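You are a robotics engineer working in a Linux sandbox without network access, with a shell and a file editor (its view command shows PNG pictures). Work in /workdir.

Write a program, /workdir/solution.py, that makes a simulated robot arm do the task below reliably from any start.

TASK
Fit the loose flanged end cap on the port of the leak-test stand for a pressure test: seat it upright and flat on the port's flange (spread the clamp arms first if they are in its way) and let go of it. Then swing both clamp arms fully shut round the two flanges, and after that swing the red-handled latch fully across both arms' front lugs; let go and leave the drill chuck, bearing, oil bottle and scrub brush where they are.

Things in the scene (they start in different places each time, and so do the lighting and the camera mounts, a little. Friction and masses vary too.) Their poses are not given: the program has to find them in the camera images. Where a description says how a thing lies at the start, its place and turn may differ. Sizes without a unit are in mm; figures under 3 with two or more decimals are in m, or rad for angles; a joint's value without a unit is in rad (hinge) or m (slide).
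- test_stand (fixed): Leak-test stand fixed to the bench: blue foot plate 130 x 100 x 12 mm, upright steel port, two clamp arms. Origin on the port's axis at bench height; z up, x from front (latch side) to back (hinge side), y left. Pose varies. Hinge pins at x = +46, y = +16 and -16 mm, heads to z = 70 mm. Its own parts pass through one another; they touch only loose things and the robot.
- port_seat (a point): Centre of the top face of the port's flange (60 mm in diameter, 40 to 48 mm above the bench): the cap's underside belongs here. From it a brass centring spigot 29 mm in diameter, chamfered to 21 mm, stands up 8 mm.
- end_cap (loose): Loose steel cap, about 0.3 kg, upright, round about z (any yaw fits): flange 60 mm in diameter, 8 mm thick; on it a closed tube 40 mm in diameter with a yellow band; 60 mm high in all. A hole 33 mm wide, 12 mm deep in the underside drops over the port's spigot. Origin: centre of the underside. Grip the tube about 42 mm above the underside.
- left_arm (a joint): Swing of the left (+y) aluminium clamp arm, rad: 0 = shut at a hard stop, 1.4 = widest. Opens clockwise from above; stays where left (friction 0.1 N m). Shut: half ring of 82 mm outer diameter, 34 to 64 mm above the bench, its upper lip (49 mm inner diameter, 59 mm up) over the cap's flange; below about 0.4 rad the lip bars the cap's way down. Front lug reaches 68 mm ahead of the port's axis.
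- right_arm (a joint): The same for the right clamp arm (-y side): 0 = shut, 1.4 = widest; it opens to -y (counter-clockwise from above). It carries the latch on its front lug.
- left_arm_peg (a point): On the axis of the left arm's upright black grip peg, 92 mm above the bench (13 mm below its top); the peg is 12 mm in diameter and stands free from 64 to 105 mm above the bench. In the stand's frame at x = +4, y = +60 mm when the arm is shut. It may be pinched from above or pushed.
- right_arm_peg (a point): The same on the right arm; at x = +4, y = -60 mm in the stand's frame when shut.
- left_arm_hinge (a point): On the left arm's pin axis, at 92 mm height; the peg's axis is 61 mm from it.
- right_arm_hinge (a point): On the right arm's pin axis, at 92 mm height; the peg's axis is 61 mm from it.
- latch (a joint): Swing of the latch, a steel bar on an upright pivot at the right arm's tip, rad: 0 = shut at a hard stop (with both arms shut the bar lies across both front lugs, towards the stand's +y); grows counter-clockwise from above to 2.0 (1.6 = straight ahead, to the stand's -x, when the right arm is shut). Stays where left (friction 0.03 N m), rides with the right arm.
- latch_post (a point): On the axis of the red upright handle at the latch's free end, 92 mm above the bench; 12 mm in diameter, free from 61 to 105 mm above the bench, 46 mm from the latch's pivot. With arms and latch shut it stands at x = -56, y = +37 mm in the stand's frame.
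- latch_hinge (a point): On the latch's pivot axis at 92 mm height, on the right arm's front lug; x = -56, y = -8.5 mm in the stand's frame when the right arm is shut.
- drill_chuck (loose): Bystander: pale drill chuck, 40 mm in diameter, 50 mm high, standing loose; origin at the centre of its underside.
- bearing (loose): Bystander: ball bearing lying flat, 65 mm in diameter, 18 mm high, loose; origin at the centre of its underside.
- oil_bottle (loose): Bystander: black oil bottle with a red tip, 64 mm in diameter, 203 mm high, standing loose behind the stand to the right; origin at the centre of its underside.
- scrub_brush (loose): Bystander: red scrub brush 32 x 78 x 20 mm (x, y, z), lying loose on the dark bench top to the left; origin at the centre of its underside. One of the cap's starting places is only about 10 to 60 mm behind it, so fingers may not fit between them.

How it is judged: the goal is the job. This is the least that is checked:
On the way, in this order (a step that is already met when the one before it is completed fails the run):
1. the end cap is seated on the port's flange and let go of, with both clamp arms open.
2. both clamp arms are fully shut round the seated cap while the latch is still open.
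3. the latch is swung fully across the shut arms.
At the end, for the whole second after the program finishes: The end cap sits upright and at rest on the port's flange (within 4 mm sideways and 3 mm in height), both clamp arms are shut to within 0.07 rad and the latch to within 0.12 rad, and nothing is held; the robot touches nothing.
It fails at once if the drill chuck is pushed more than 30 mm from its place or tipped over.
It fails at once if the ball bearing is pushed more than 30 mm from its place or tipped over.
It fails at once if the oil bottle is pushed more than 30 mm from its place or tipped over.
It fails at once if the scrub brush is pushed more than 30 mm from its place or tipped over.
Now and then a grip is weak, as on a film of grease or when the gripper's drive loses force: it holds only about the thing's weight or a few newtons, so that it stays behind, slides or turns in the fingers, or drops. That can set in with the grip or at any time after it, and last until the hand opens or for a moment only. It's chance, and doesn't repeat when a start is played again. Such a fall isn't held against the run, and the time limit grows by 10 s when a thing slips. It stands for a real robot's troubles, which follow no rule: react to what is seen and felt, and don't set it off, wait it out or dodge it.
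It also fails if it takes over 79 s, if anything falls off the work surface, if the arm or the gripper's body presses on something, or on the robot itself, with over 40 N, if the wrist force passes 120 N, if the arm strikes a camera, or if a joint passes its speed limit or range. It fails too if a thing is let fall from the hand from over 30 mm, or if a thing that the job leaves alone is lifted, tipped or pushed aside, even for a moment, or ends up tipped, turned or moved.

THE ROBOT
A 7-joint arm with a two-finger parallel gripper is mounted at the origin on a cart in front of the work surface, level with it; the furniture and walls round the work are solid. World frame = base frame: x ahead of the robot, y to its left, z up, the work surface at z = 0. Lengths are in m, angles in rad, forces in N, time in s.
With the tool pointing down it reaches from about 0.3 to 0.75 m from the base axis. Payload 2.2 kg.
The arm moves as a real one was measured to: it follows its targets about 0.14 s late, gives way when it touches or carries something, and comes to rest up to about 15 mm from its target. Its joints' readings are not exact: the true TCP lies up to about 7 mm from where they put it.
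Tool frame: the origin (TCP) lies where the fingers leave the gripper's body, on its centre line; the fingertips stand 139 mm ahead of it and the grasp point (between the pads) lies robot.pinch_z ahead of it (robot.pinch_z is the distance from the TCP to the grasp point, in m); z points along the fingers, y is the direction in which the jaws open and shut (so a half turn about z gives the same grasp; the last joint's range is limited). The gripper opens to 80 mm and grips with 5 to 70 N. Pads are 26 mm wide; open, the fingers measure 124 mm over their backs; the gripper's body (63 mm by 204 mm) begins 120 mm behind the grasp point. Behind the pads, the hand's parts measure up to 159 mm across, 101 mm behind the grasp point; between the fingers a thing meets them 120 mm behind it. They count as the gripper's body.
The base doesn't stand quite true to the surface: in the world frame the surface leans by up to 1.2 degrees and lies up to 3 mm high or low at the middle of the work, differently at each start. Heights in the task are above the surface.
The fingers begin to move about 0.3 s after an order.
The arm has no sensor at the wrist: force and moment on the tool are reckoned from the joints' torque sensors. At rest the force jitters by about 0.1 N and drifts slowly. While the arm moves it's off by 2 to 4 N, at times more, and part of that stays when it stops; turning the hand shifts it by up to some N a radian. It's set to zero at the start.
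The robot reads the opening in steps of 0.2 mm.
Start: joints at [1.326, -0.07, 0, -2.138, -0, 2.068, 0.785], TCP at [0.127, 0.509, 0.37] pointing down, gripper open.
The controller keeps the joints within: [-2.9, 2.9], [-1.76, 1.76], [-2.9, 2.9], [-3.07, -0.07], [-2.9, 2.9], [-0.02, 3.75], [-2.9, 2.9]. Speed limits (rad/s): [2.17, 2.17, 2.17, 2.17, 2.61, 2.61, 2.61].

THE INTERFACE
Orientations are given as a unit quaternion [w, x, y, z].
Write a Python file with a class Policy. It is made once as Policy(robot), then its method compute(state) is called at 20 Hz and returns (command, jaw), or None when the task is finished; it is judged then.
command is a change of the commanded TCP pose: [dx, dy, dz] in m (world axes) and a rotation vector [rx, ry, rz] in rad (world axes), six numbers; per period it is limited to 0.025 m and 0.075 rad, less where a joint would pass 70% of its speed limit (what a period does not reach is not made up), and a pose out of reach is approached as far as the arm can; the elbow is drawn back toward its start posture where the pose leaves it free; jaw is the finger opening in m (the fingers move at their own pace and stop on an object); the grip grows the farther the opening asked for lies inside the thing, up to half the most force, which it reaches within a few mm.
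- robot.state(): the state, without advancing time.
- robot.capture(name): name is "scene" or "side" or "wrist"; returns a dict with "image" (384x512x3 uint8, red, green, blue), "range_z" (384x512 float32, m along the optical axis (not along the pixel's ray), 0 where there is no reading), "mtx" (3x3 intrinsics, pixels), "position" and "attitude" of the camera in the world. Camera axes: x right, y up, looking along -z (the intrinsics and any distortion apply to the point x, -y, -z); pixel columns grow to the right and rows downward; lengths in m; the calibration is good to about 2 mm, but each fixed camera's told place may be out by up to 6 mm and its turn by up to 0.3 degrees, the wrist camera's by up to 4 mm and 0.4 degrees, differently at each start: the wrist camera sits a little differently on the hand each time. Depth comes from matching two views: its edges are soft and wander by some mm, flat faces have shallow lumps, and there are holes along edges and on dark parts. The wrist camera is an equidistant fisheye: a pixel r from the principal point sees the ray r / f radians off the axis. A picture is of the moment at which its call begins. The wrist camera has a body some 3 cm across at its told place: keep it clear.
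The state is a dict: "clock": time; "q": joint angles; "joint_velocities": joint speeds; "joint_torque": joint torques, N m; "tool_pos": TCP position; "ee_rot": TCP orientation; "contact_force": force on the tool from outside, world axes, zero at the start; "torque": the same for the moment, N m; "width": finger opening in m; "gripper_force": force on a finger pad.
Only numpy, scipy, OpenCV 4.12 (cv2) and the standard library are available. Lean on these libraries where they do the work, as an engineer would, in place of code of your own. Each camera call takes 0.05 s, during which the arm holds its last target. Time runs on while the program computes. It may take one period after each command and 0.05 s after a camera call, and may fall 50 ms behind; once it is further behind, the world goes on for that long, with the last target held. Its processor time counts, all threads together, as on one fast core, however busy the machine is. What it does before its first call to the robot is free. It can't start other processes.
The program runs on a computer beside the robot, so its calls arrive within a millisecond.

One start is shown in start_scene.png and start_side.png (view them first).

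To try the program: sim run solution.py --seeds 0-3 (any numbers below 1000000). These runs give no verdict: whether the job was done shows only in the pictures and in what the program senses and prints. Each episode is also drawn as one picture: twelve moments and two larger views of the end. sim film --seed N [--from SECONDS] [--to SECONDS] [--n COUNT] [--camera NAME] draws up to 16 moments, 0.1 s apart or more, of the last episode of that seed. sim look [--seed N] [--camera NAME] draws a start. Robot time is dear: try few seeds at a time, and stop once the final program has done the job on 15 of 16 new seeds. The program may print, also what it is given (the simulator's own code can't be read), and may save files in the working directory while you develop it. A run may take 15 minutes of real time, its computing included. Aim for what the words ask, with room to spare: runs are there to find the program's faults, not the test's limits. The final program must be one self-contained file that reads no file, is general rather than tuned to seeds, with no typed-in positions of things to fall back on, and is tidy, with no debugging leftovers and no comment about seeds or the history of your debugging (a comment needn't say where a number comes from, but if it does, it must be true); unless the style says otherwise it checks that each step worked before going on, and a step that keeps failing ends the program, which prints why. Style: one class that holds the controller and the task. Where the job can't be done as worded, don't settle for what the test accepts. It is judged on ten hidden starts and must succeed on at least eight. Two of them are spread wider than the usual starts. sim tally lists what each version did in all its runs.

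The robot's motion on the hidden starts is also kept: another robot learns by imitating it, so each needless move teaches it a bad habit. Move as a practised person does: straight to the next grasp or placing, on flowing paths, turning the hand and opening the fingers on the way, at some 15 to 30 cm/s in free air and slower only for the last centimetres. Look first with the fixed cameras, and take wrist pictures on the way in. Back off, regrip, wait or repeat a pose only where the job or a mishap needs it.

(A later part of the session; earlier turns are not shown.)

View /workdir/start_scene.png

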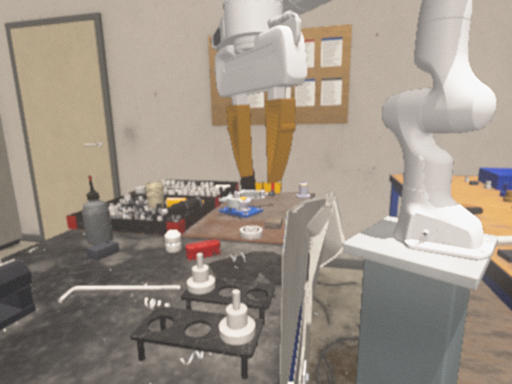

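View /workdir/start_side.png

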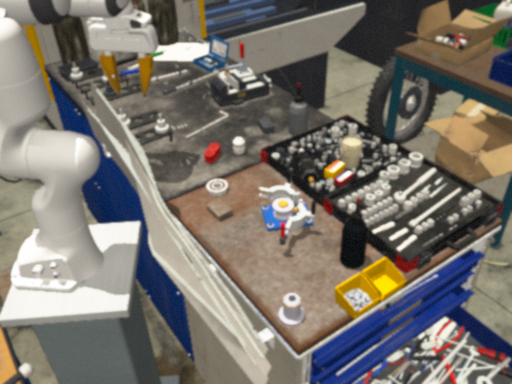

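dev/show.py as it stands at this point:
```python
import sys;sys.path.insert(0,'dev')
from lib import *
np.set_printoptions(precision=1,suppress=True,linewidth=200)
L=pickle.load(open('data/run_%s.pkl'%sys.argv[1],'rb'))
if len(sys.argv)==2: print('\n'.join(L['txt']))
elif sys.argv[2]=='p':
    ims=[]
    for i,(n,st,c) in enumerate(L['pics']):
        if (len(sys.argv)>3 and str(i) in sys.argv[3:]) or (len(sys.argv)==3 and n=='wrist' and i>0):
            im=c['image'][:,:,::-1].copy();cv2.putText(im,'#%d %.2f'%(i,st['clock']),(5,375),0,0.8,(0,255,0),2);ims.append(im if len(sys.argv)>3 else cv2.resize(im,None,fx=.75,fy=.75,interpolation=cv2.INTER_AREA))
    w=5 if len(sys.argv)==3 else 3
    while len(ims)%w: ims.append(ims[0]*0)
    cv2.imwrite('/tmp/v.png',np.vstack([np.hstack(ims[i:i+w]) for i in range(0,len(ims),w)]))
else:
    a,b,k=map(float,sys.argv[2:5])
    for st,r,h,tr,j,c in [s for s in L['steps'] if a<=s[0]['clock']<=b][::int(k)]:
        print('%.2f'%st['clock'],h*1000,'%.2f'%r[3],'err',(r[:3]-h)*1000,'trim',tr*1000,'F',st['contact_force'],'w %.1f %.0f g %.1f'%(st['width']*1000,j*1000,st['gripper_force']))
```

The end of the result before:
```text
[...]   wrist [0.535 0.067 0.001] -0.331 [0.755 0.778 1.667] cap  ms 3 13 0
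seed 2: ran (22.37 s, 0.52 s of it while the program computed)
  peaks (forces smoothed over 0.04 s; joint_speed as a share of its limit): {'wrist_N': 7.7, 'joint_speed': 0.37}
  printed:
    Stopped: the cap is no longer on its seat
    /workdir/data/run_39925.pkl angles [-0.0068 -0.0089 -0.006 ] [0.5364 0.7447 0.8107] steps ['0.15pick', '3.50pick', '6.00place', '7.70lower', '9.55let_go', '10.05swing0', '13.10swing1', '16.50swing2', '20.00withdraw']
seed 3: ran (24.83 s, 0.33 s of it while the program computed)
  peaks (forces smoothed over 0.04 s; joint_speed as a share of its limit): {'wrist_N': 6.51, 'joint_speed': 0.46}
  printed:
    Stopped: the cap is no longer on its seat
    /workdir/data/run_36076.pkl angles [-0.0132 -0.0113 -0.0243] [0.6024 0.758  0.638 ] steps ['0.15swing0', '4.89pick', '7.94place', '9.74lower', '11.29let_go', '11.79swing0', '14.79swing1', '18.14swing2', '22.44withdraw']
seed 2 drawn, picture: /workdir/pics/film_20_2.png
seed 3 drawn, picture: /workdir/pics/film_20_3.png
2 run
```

```bash
cd /workdir; python3 dev/show.py 36076; python3 dev/show.py 39925 | head -40; python3 dev/show.py 36076 p
```

View /tmp/v.png

View /workdir/pics/film_20_3.png

```text
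 0.15      find_stand #2 None [0.4873 0.1023 0.    ] 0.064 [0.3747 0.8964 1.412 ]
 0.15      find_cap #2 None [ 0.5281 -0.1244  0.0024]
 0.15 >> swing0
 2.79      see_stand #3 True [0.4857 0.1033 0.0008] 0.046 [0.3745 0.8964 1.4351] [0.72 0.   0.46]
 3.09      see_stand #4 True [0.4853 0.1031 0.0006] 0.047 [0.3672 0.8964 1.4351] [0.72 0.   0.46]
 4.89 << swing None hand [0.5326 0.1826 0.1033] F [-6.2 -0.4 -0.7] w 0.03006
 4.89 >> pick
 4.89      grip_yaw #4 -1.337107199479024
 6.29      match_cap #5 (array([ 0.5259, -0.1298,  0.0002]), array([-0.0295,  0.0023,  0.9996]))
 6.29      see_cap #5 True [ 0.5257 -0.1295  0.0002]
 6.29      grip_yaw #5 -1.3371071994790218
 6.59      match_cap #6 (array([ 0.5252, -0.1291,  0.0001]), array([-0.0266, -0.0326,  0.9991]))
 6.59      see_cap #6 True [ 0.5251 -0.1303 -0.    ]
 6.59      grip_yaw #6 -1.3371071994790196
 6.99      match_cap #7 (array([ 0.5262, -0.1294, -0.0004]), array([-0.0274, -0.0032,  0.9996]))
 6.99      see_cap #7 True [ 0.526  -0.1294 -0.0002]
 7.94 << pick True hand [ 0.5248 -0.1307  0.042 ] F [-2.  -3.7 -0.6] w 0.037408
 7.94 >> place
 9.24      match_cap #8 (array([ 0.5081, -0.0178,  0.1211]), array([-0.0185, -0.0128,  0.9997]))
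 9.24      see_held_cap #8 True [-0.0017  0.0002  0.0424]
 9.24      see_stand #8 False [0.4853 0.1031 0.0006] 0.047 [0.8    0.8964 1.4351] [0.   0.   0.46]
 9.49      match_cap #9 (array([0.4944, 0.0493, 0.1225]), array([-0.0192, -0.0107,  0.9998]))
 9.49      see_held_cap #9 True [-0.0018 -0.      0.0424]
 9.49      see_stand #9 False [0.4853 0.1031 0.0006] 0.047 [0.8    0.8964 1.4351] [0.   0.   0.46]
 9.74      match_cap #10 (array([0.4847, 0.0993, 0.121 ]), array([-0.0163, -0.0131,  0.9998]))
 9.74      see_held_cap #10 True [-0.002   0.0002  0.0423]
 9.74      see_stand #10 True [0.4847 0.1019 0.0004] 0.058 [0.8    0.932  1.3824] [0.   0.7  0.81]
 9.74 >> lower
10.14      match_cap #11 (array([0.4856, 0.1023, 0.117 ]), array([-0.034 , -0.0145,  0.9993]))
10.14      see_held_cap #11 True [-0.0017 -0.      0.0424]
10.14      see_stand #11 True [0.4847 0.1021 0.0003] 0.058 [0.8    0.9315 1.3802] [0.   0.74 0.86]
11.24      halt #11 None [0.4829 0.1012 0.0906] [-3.5 -4.2  1.1]
11.24 << lower None hand [0.4829 0.1012 0.0906] F [-3.5 -4.2  1.1] w 0.037073999999999996
11.29      match_cap #12 (array([0.4833, 0.1031, 0.0484]), array([-0.0298, -0.0115,  0.9995]))
11.29      see_held_cap #12 True [-0.0017  0.0003  0.0423]
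11.29      match_cap #12 (array([0.4833, 0.1031, 0.0484]), array([-0.0297, -0.0114,  0.9995]))
11.29      cap_is_seated #12 True
11.29 >> let_go
11.74 << let_go None hand [0.4837 0.1008 0.0907] F [-3.1 -3.9 -3.6] w 0.047929
11.79      match_cap #13 (array([0.4843, 0.1029, 0.0481]), array([-0.0314, -0.0061,  0.9995]))
11.79      cap_is_seated #13 True
11.79 << place True hand [0.4837 0.1007 0.0908] F [-3.1 -4.4 -3.4] w 0.052939
11.79 >> swing0
12.14      see_stand #14 True [0.4843 0.1031 0.0002] 0.059 [0.7299 0.9321 1.3863] [0.54 0.8  0.93]
12.64      see_stand #15 True [0.485  0.1023 0.0003] 0.055 [0.7278 0.9263 1.4064] [0.65 0.8  0.93]
14.69      halt #15 None [0.4752 0.1553 0.1028] [ 1.1  0.1 -3.7]
14.79 << swing None hand [0.4757 0.1554 0.1031] F [-1.3 -1.3 -4.9] w 0.03006
14.79 >> swing1
15.49      see_stand #16 True [0.4848 0.1023 0.0003] 0.049 [-0.0152  0.9312  1.4064] [0.6  0.8  0.93]
15.84      see_stand #17 False [0.4848 0.1023 0.0003] 0.049 [-0.0152  0.9312  1.4064] [0.6  0.8  0.93]
18.04      halt #17 None [0.4789 0.0463 0.1019] [ 3.9 -5.3 -2.1]
18.14 << swing None hand [0.4792 0.0463 0.1021] F [ 2.5 -5.6 -2.9] w 0.03006
18.14 >> swing2
18.44      see_stand #18 False [0.4848 0.1023 0.0003] 0.049 [-0.0152  0.      1.4064] [0.6  0.   0.93]
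19.49      see_stand #19 True [0.4833 0.1025 0.0003] 0.058 [-0.0152  0.0159  1.4064] [0.6  0.76 0.93]
22.34      halt #19 None [0.4337 0.1393 0.1001] [-3.6 -4.6 -0.2]
22.44 << swing None hand [0.4337 0.1393 0.1001] F [-3.8 -4.6 -0.1] w 0.03006
22.44 >> withdraw
23.44      see_stand #20 True [0.4841 0.1018 0.0007] 0.057 [-0.0132 -0.0113 -0.0243] [0.6  0.76 0.64]
23.44      match_cap #20 None
23.44      cap_is_seated #20 False
 0.15      find_stand #2 None [0.5055 0.1792 0.    ] -0.347 [0.7029 1.0653 1.3136]
 0.15      find_cap #2 None [0.649  0.3196 0.0082]
 0.15 >> pick
 0.15      grip_yaw #2 -0.78144380965704
 2.65      match_cap #3 None
 2.65      see_cap #3 False [0.649  0.3196 0.0082]
 2.95      match_cap #4 None
 2.95      see_cap #4 False [0.649  0.3196 0.0082]
 3.35      match_cap #5 None
 3.35      see_cap #5 False [0.649  0.3196 0.0082]
 3.50      find_cap #7 None [0.488  0.4747 0.0033]
 3.50 << pick False hand [0.6475 0.3175 0.1194] F [-2.9 -2.8  0.6] w 0.067969
 3.50 >> pick
 3.50      grip_yaw #7 -1.1094579492751648
 4.45      match_cap #8 (array([0.4903, 0.4686, 0.004 ]), array([ 0.0044, -0.0104,  0.9999]))
 4.45      see_cap #8 True [0.4907 0.4686 0.0039]
 4.45      grip_yaw #8 -1.1094579492751626
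 4.65      match_cap #9 (array([0.4899, 0.4689, 0.0043]), array([ 0.0101, -0.012 ,  0.9999]))
 4.65      see_cap #9 True [0.4905 0.4689 0.0041]
 4.65      grip_yaw #9 -1.1094579492751604
 5.05      match_cap #10 (array([0.4901, 0.4688, 0.0045]), array([-0.0004, -0.0184,  0.9998]))
 5.05      see_cap #10 True [0.4903 0.4685 0.0043]
 6.00 << pick True hand [0.4892 0.4693 0.0457] F [-4.8  0.4  1.5] w 0.037408
 6.00 >> place
 7.45      match_cap #11 (array([0.5032, 0.2969, 0.096 ]), array([-0.003 , -0.0195,  0.9998]))
 7.45      see_held_cap #11 True [ 0.0019 -0.      0.0411]
 7.45      see_stand #11 True [0.5037 0.1728 0.0002] -0.295 [0.7861 1.0653 1.3136] [0.8 0.  0. ]
 7.70      match_cap #12 (array([0.5039, 0.2304, 0.0914]), array([-0.0032, -0.0136,  0.9999]))
 7.70      see_held_cap #12 True [0.0019 0.0002 0.0411]
 7.70      see_stand #12 True [ 0.5038  0.173  -0.    ] -0.301 [0.7861 1.0082 1.3136] [0.8  0.73 0.  ]
 7.70 >> lower
 8.10      match_cap #13 (array([0.5043, 0.1715, 0.0886]), array([-0.0004, -0.0144,  0.9999]))
 8.10      see_held_cap #13 True [0.0018 0.0004 0.041 ]
 8.10      see_stand #13 True [ 0.5036  0.1742 -0.0003] -0.291 [0.7861 1.0215 1.2137] [0.8  0.79 0.93]
 9.50      halt #13 None [0.5032 0.178  0.089 ] [-5.3 -3.   3.7]
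 9.50 << lower None hand [0.5032 0.178  0.089 ] F [-5.3 -3.   3.7] w 0.037240999999999996
 9.55      match_cap #14 (array([0.5035, 0.1763, 0.048 ]), array([-0.01  , -0.0112,  0.9999]))
 9.55      see_held_cap #14 True [0.0021 0.0001 0.041 ]
 9.55      match_cap #14 (array([0.5034, 0.1764, 0.048 ]), array([-0.0074, -0.0126,  0.9999]))
 9.55      cap_is_seated #14 True
```

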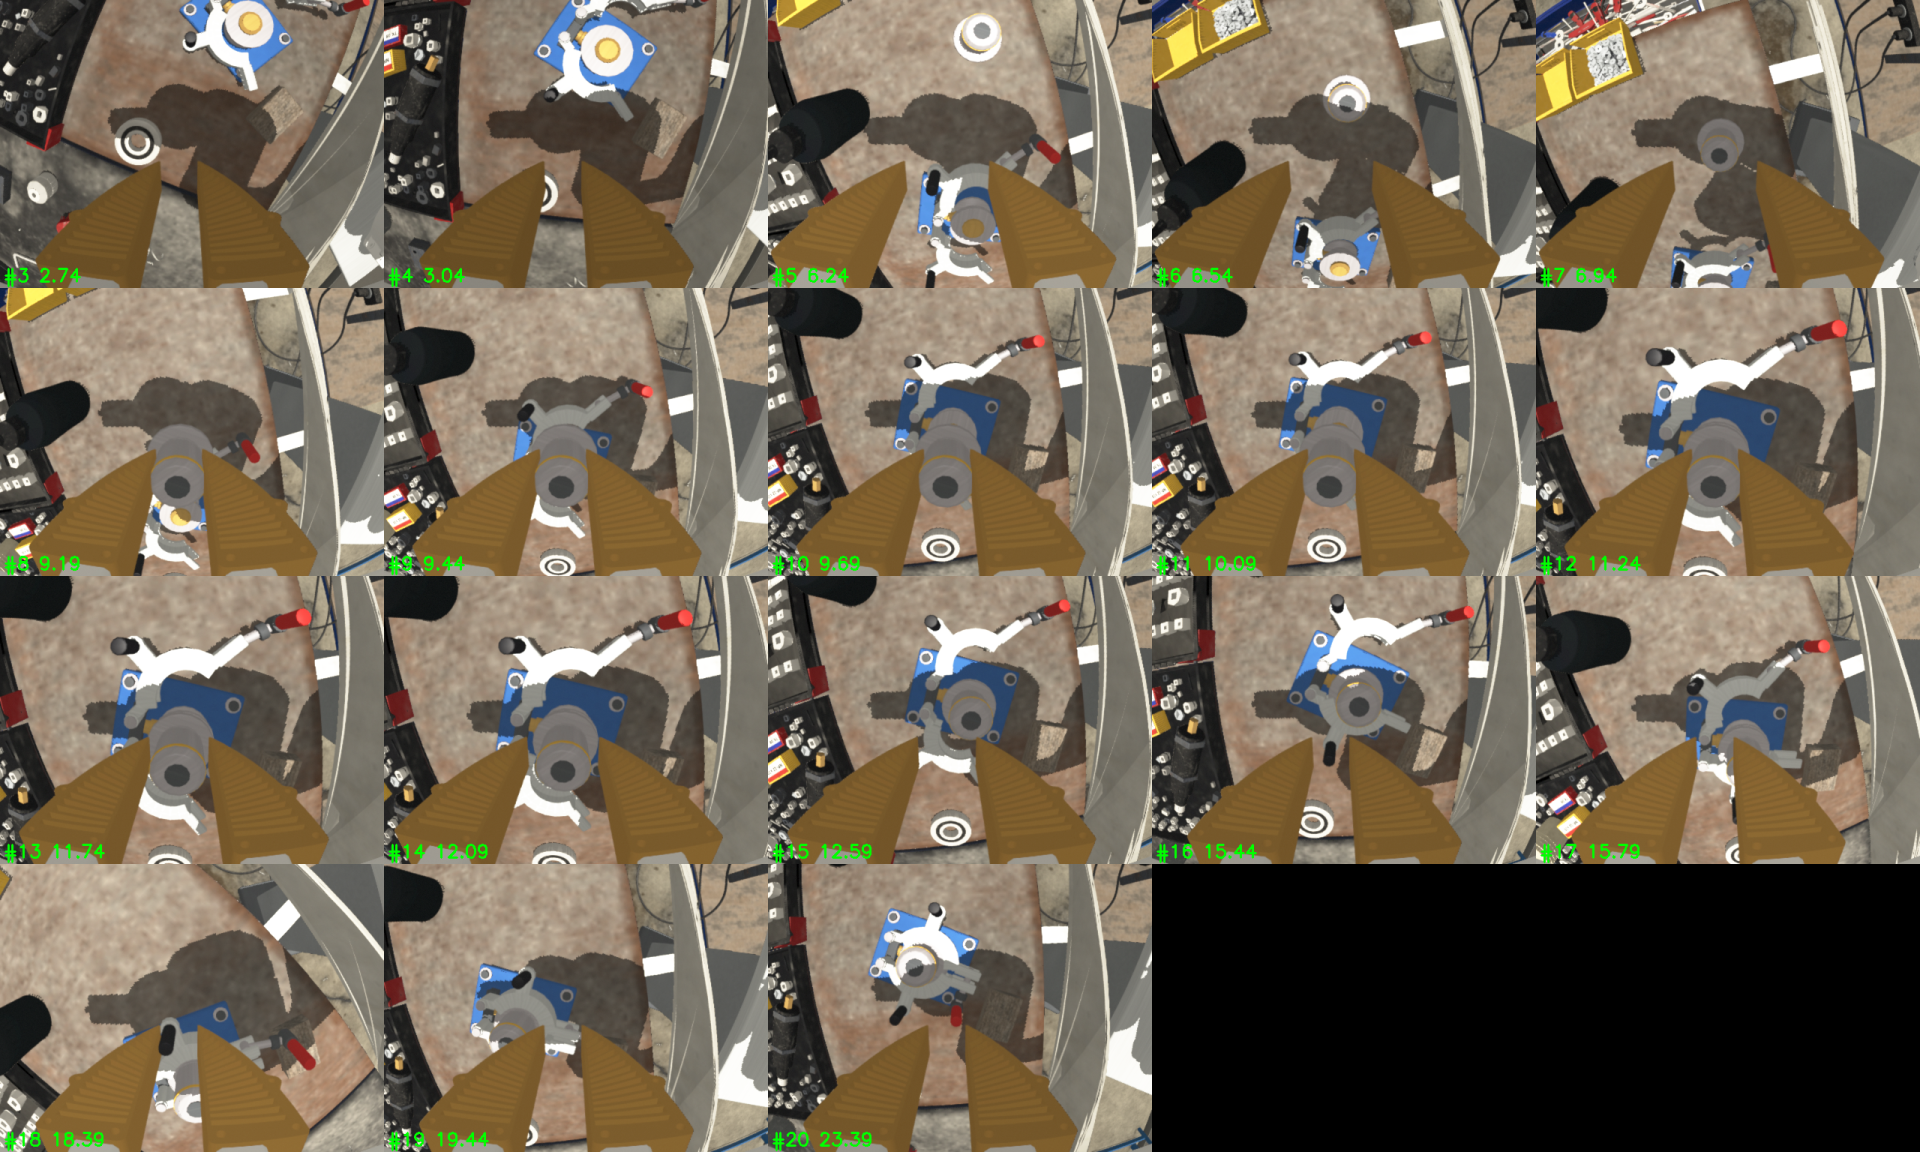

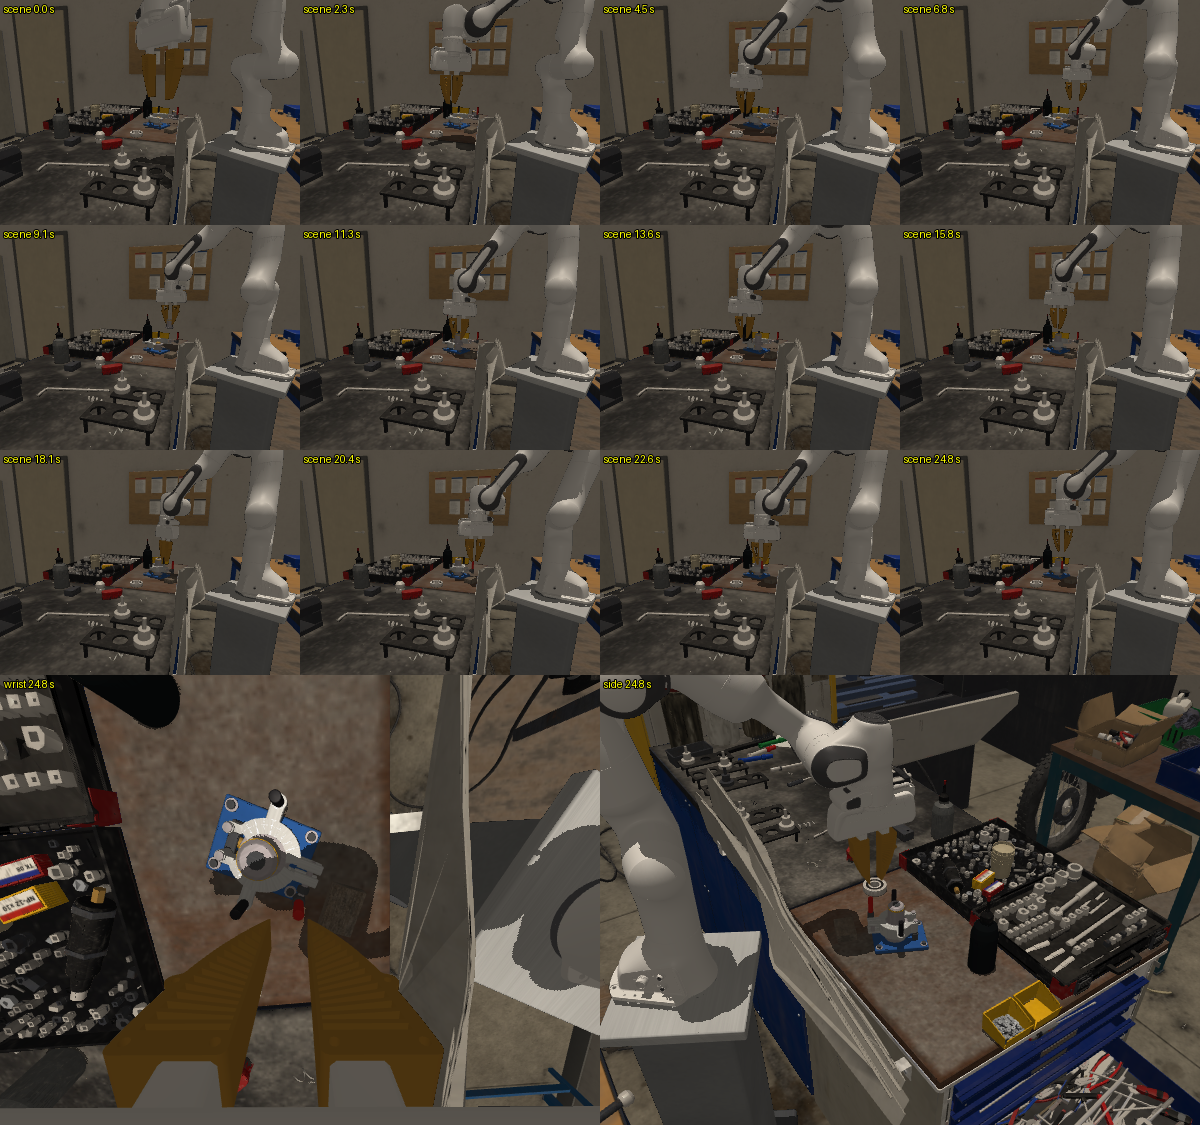

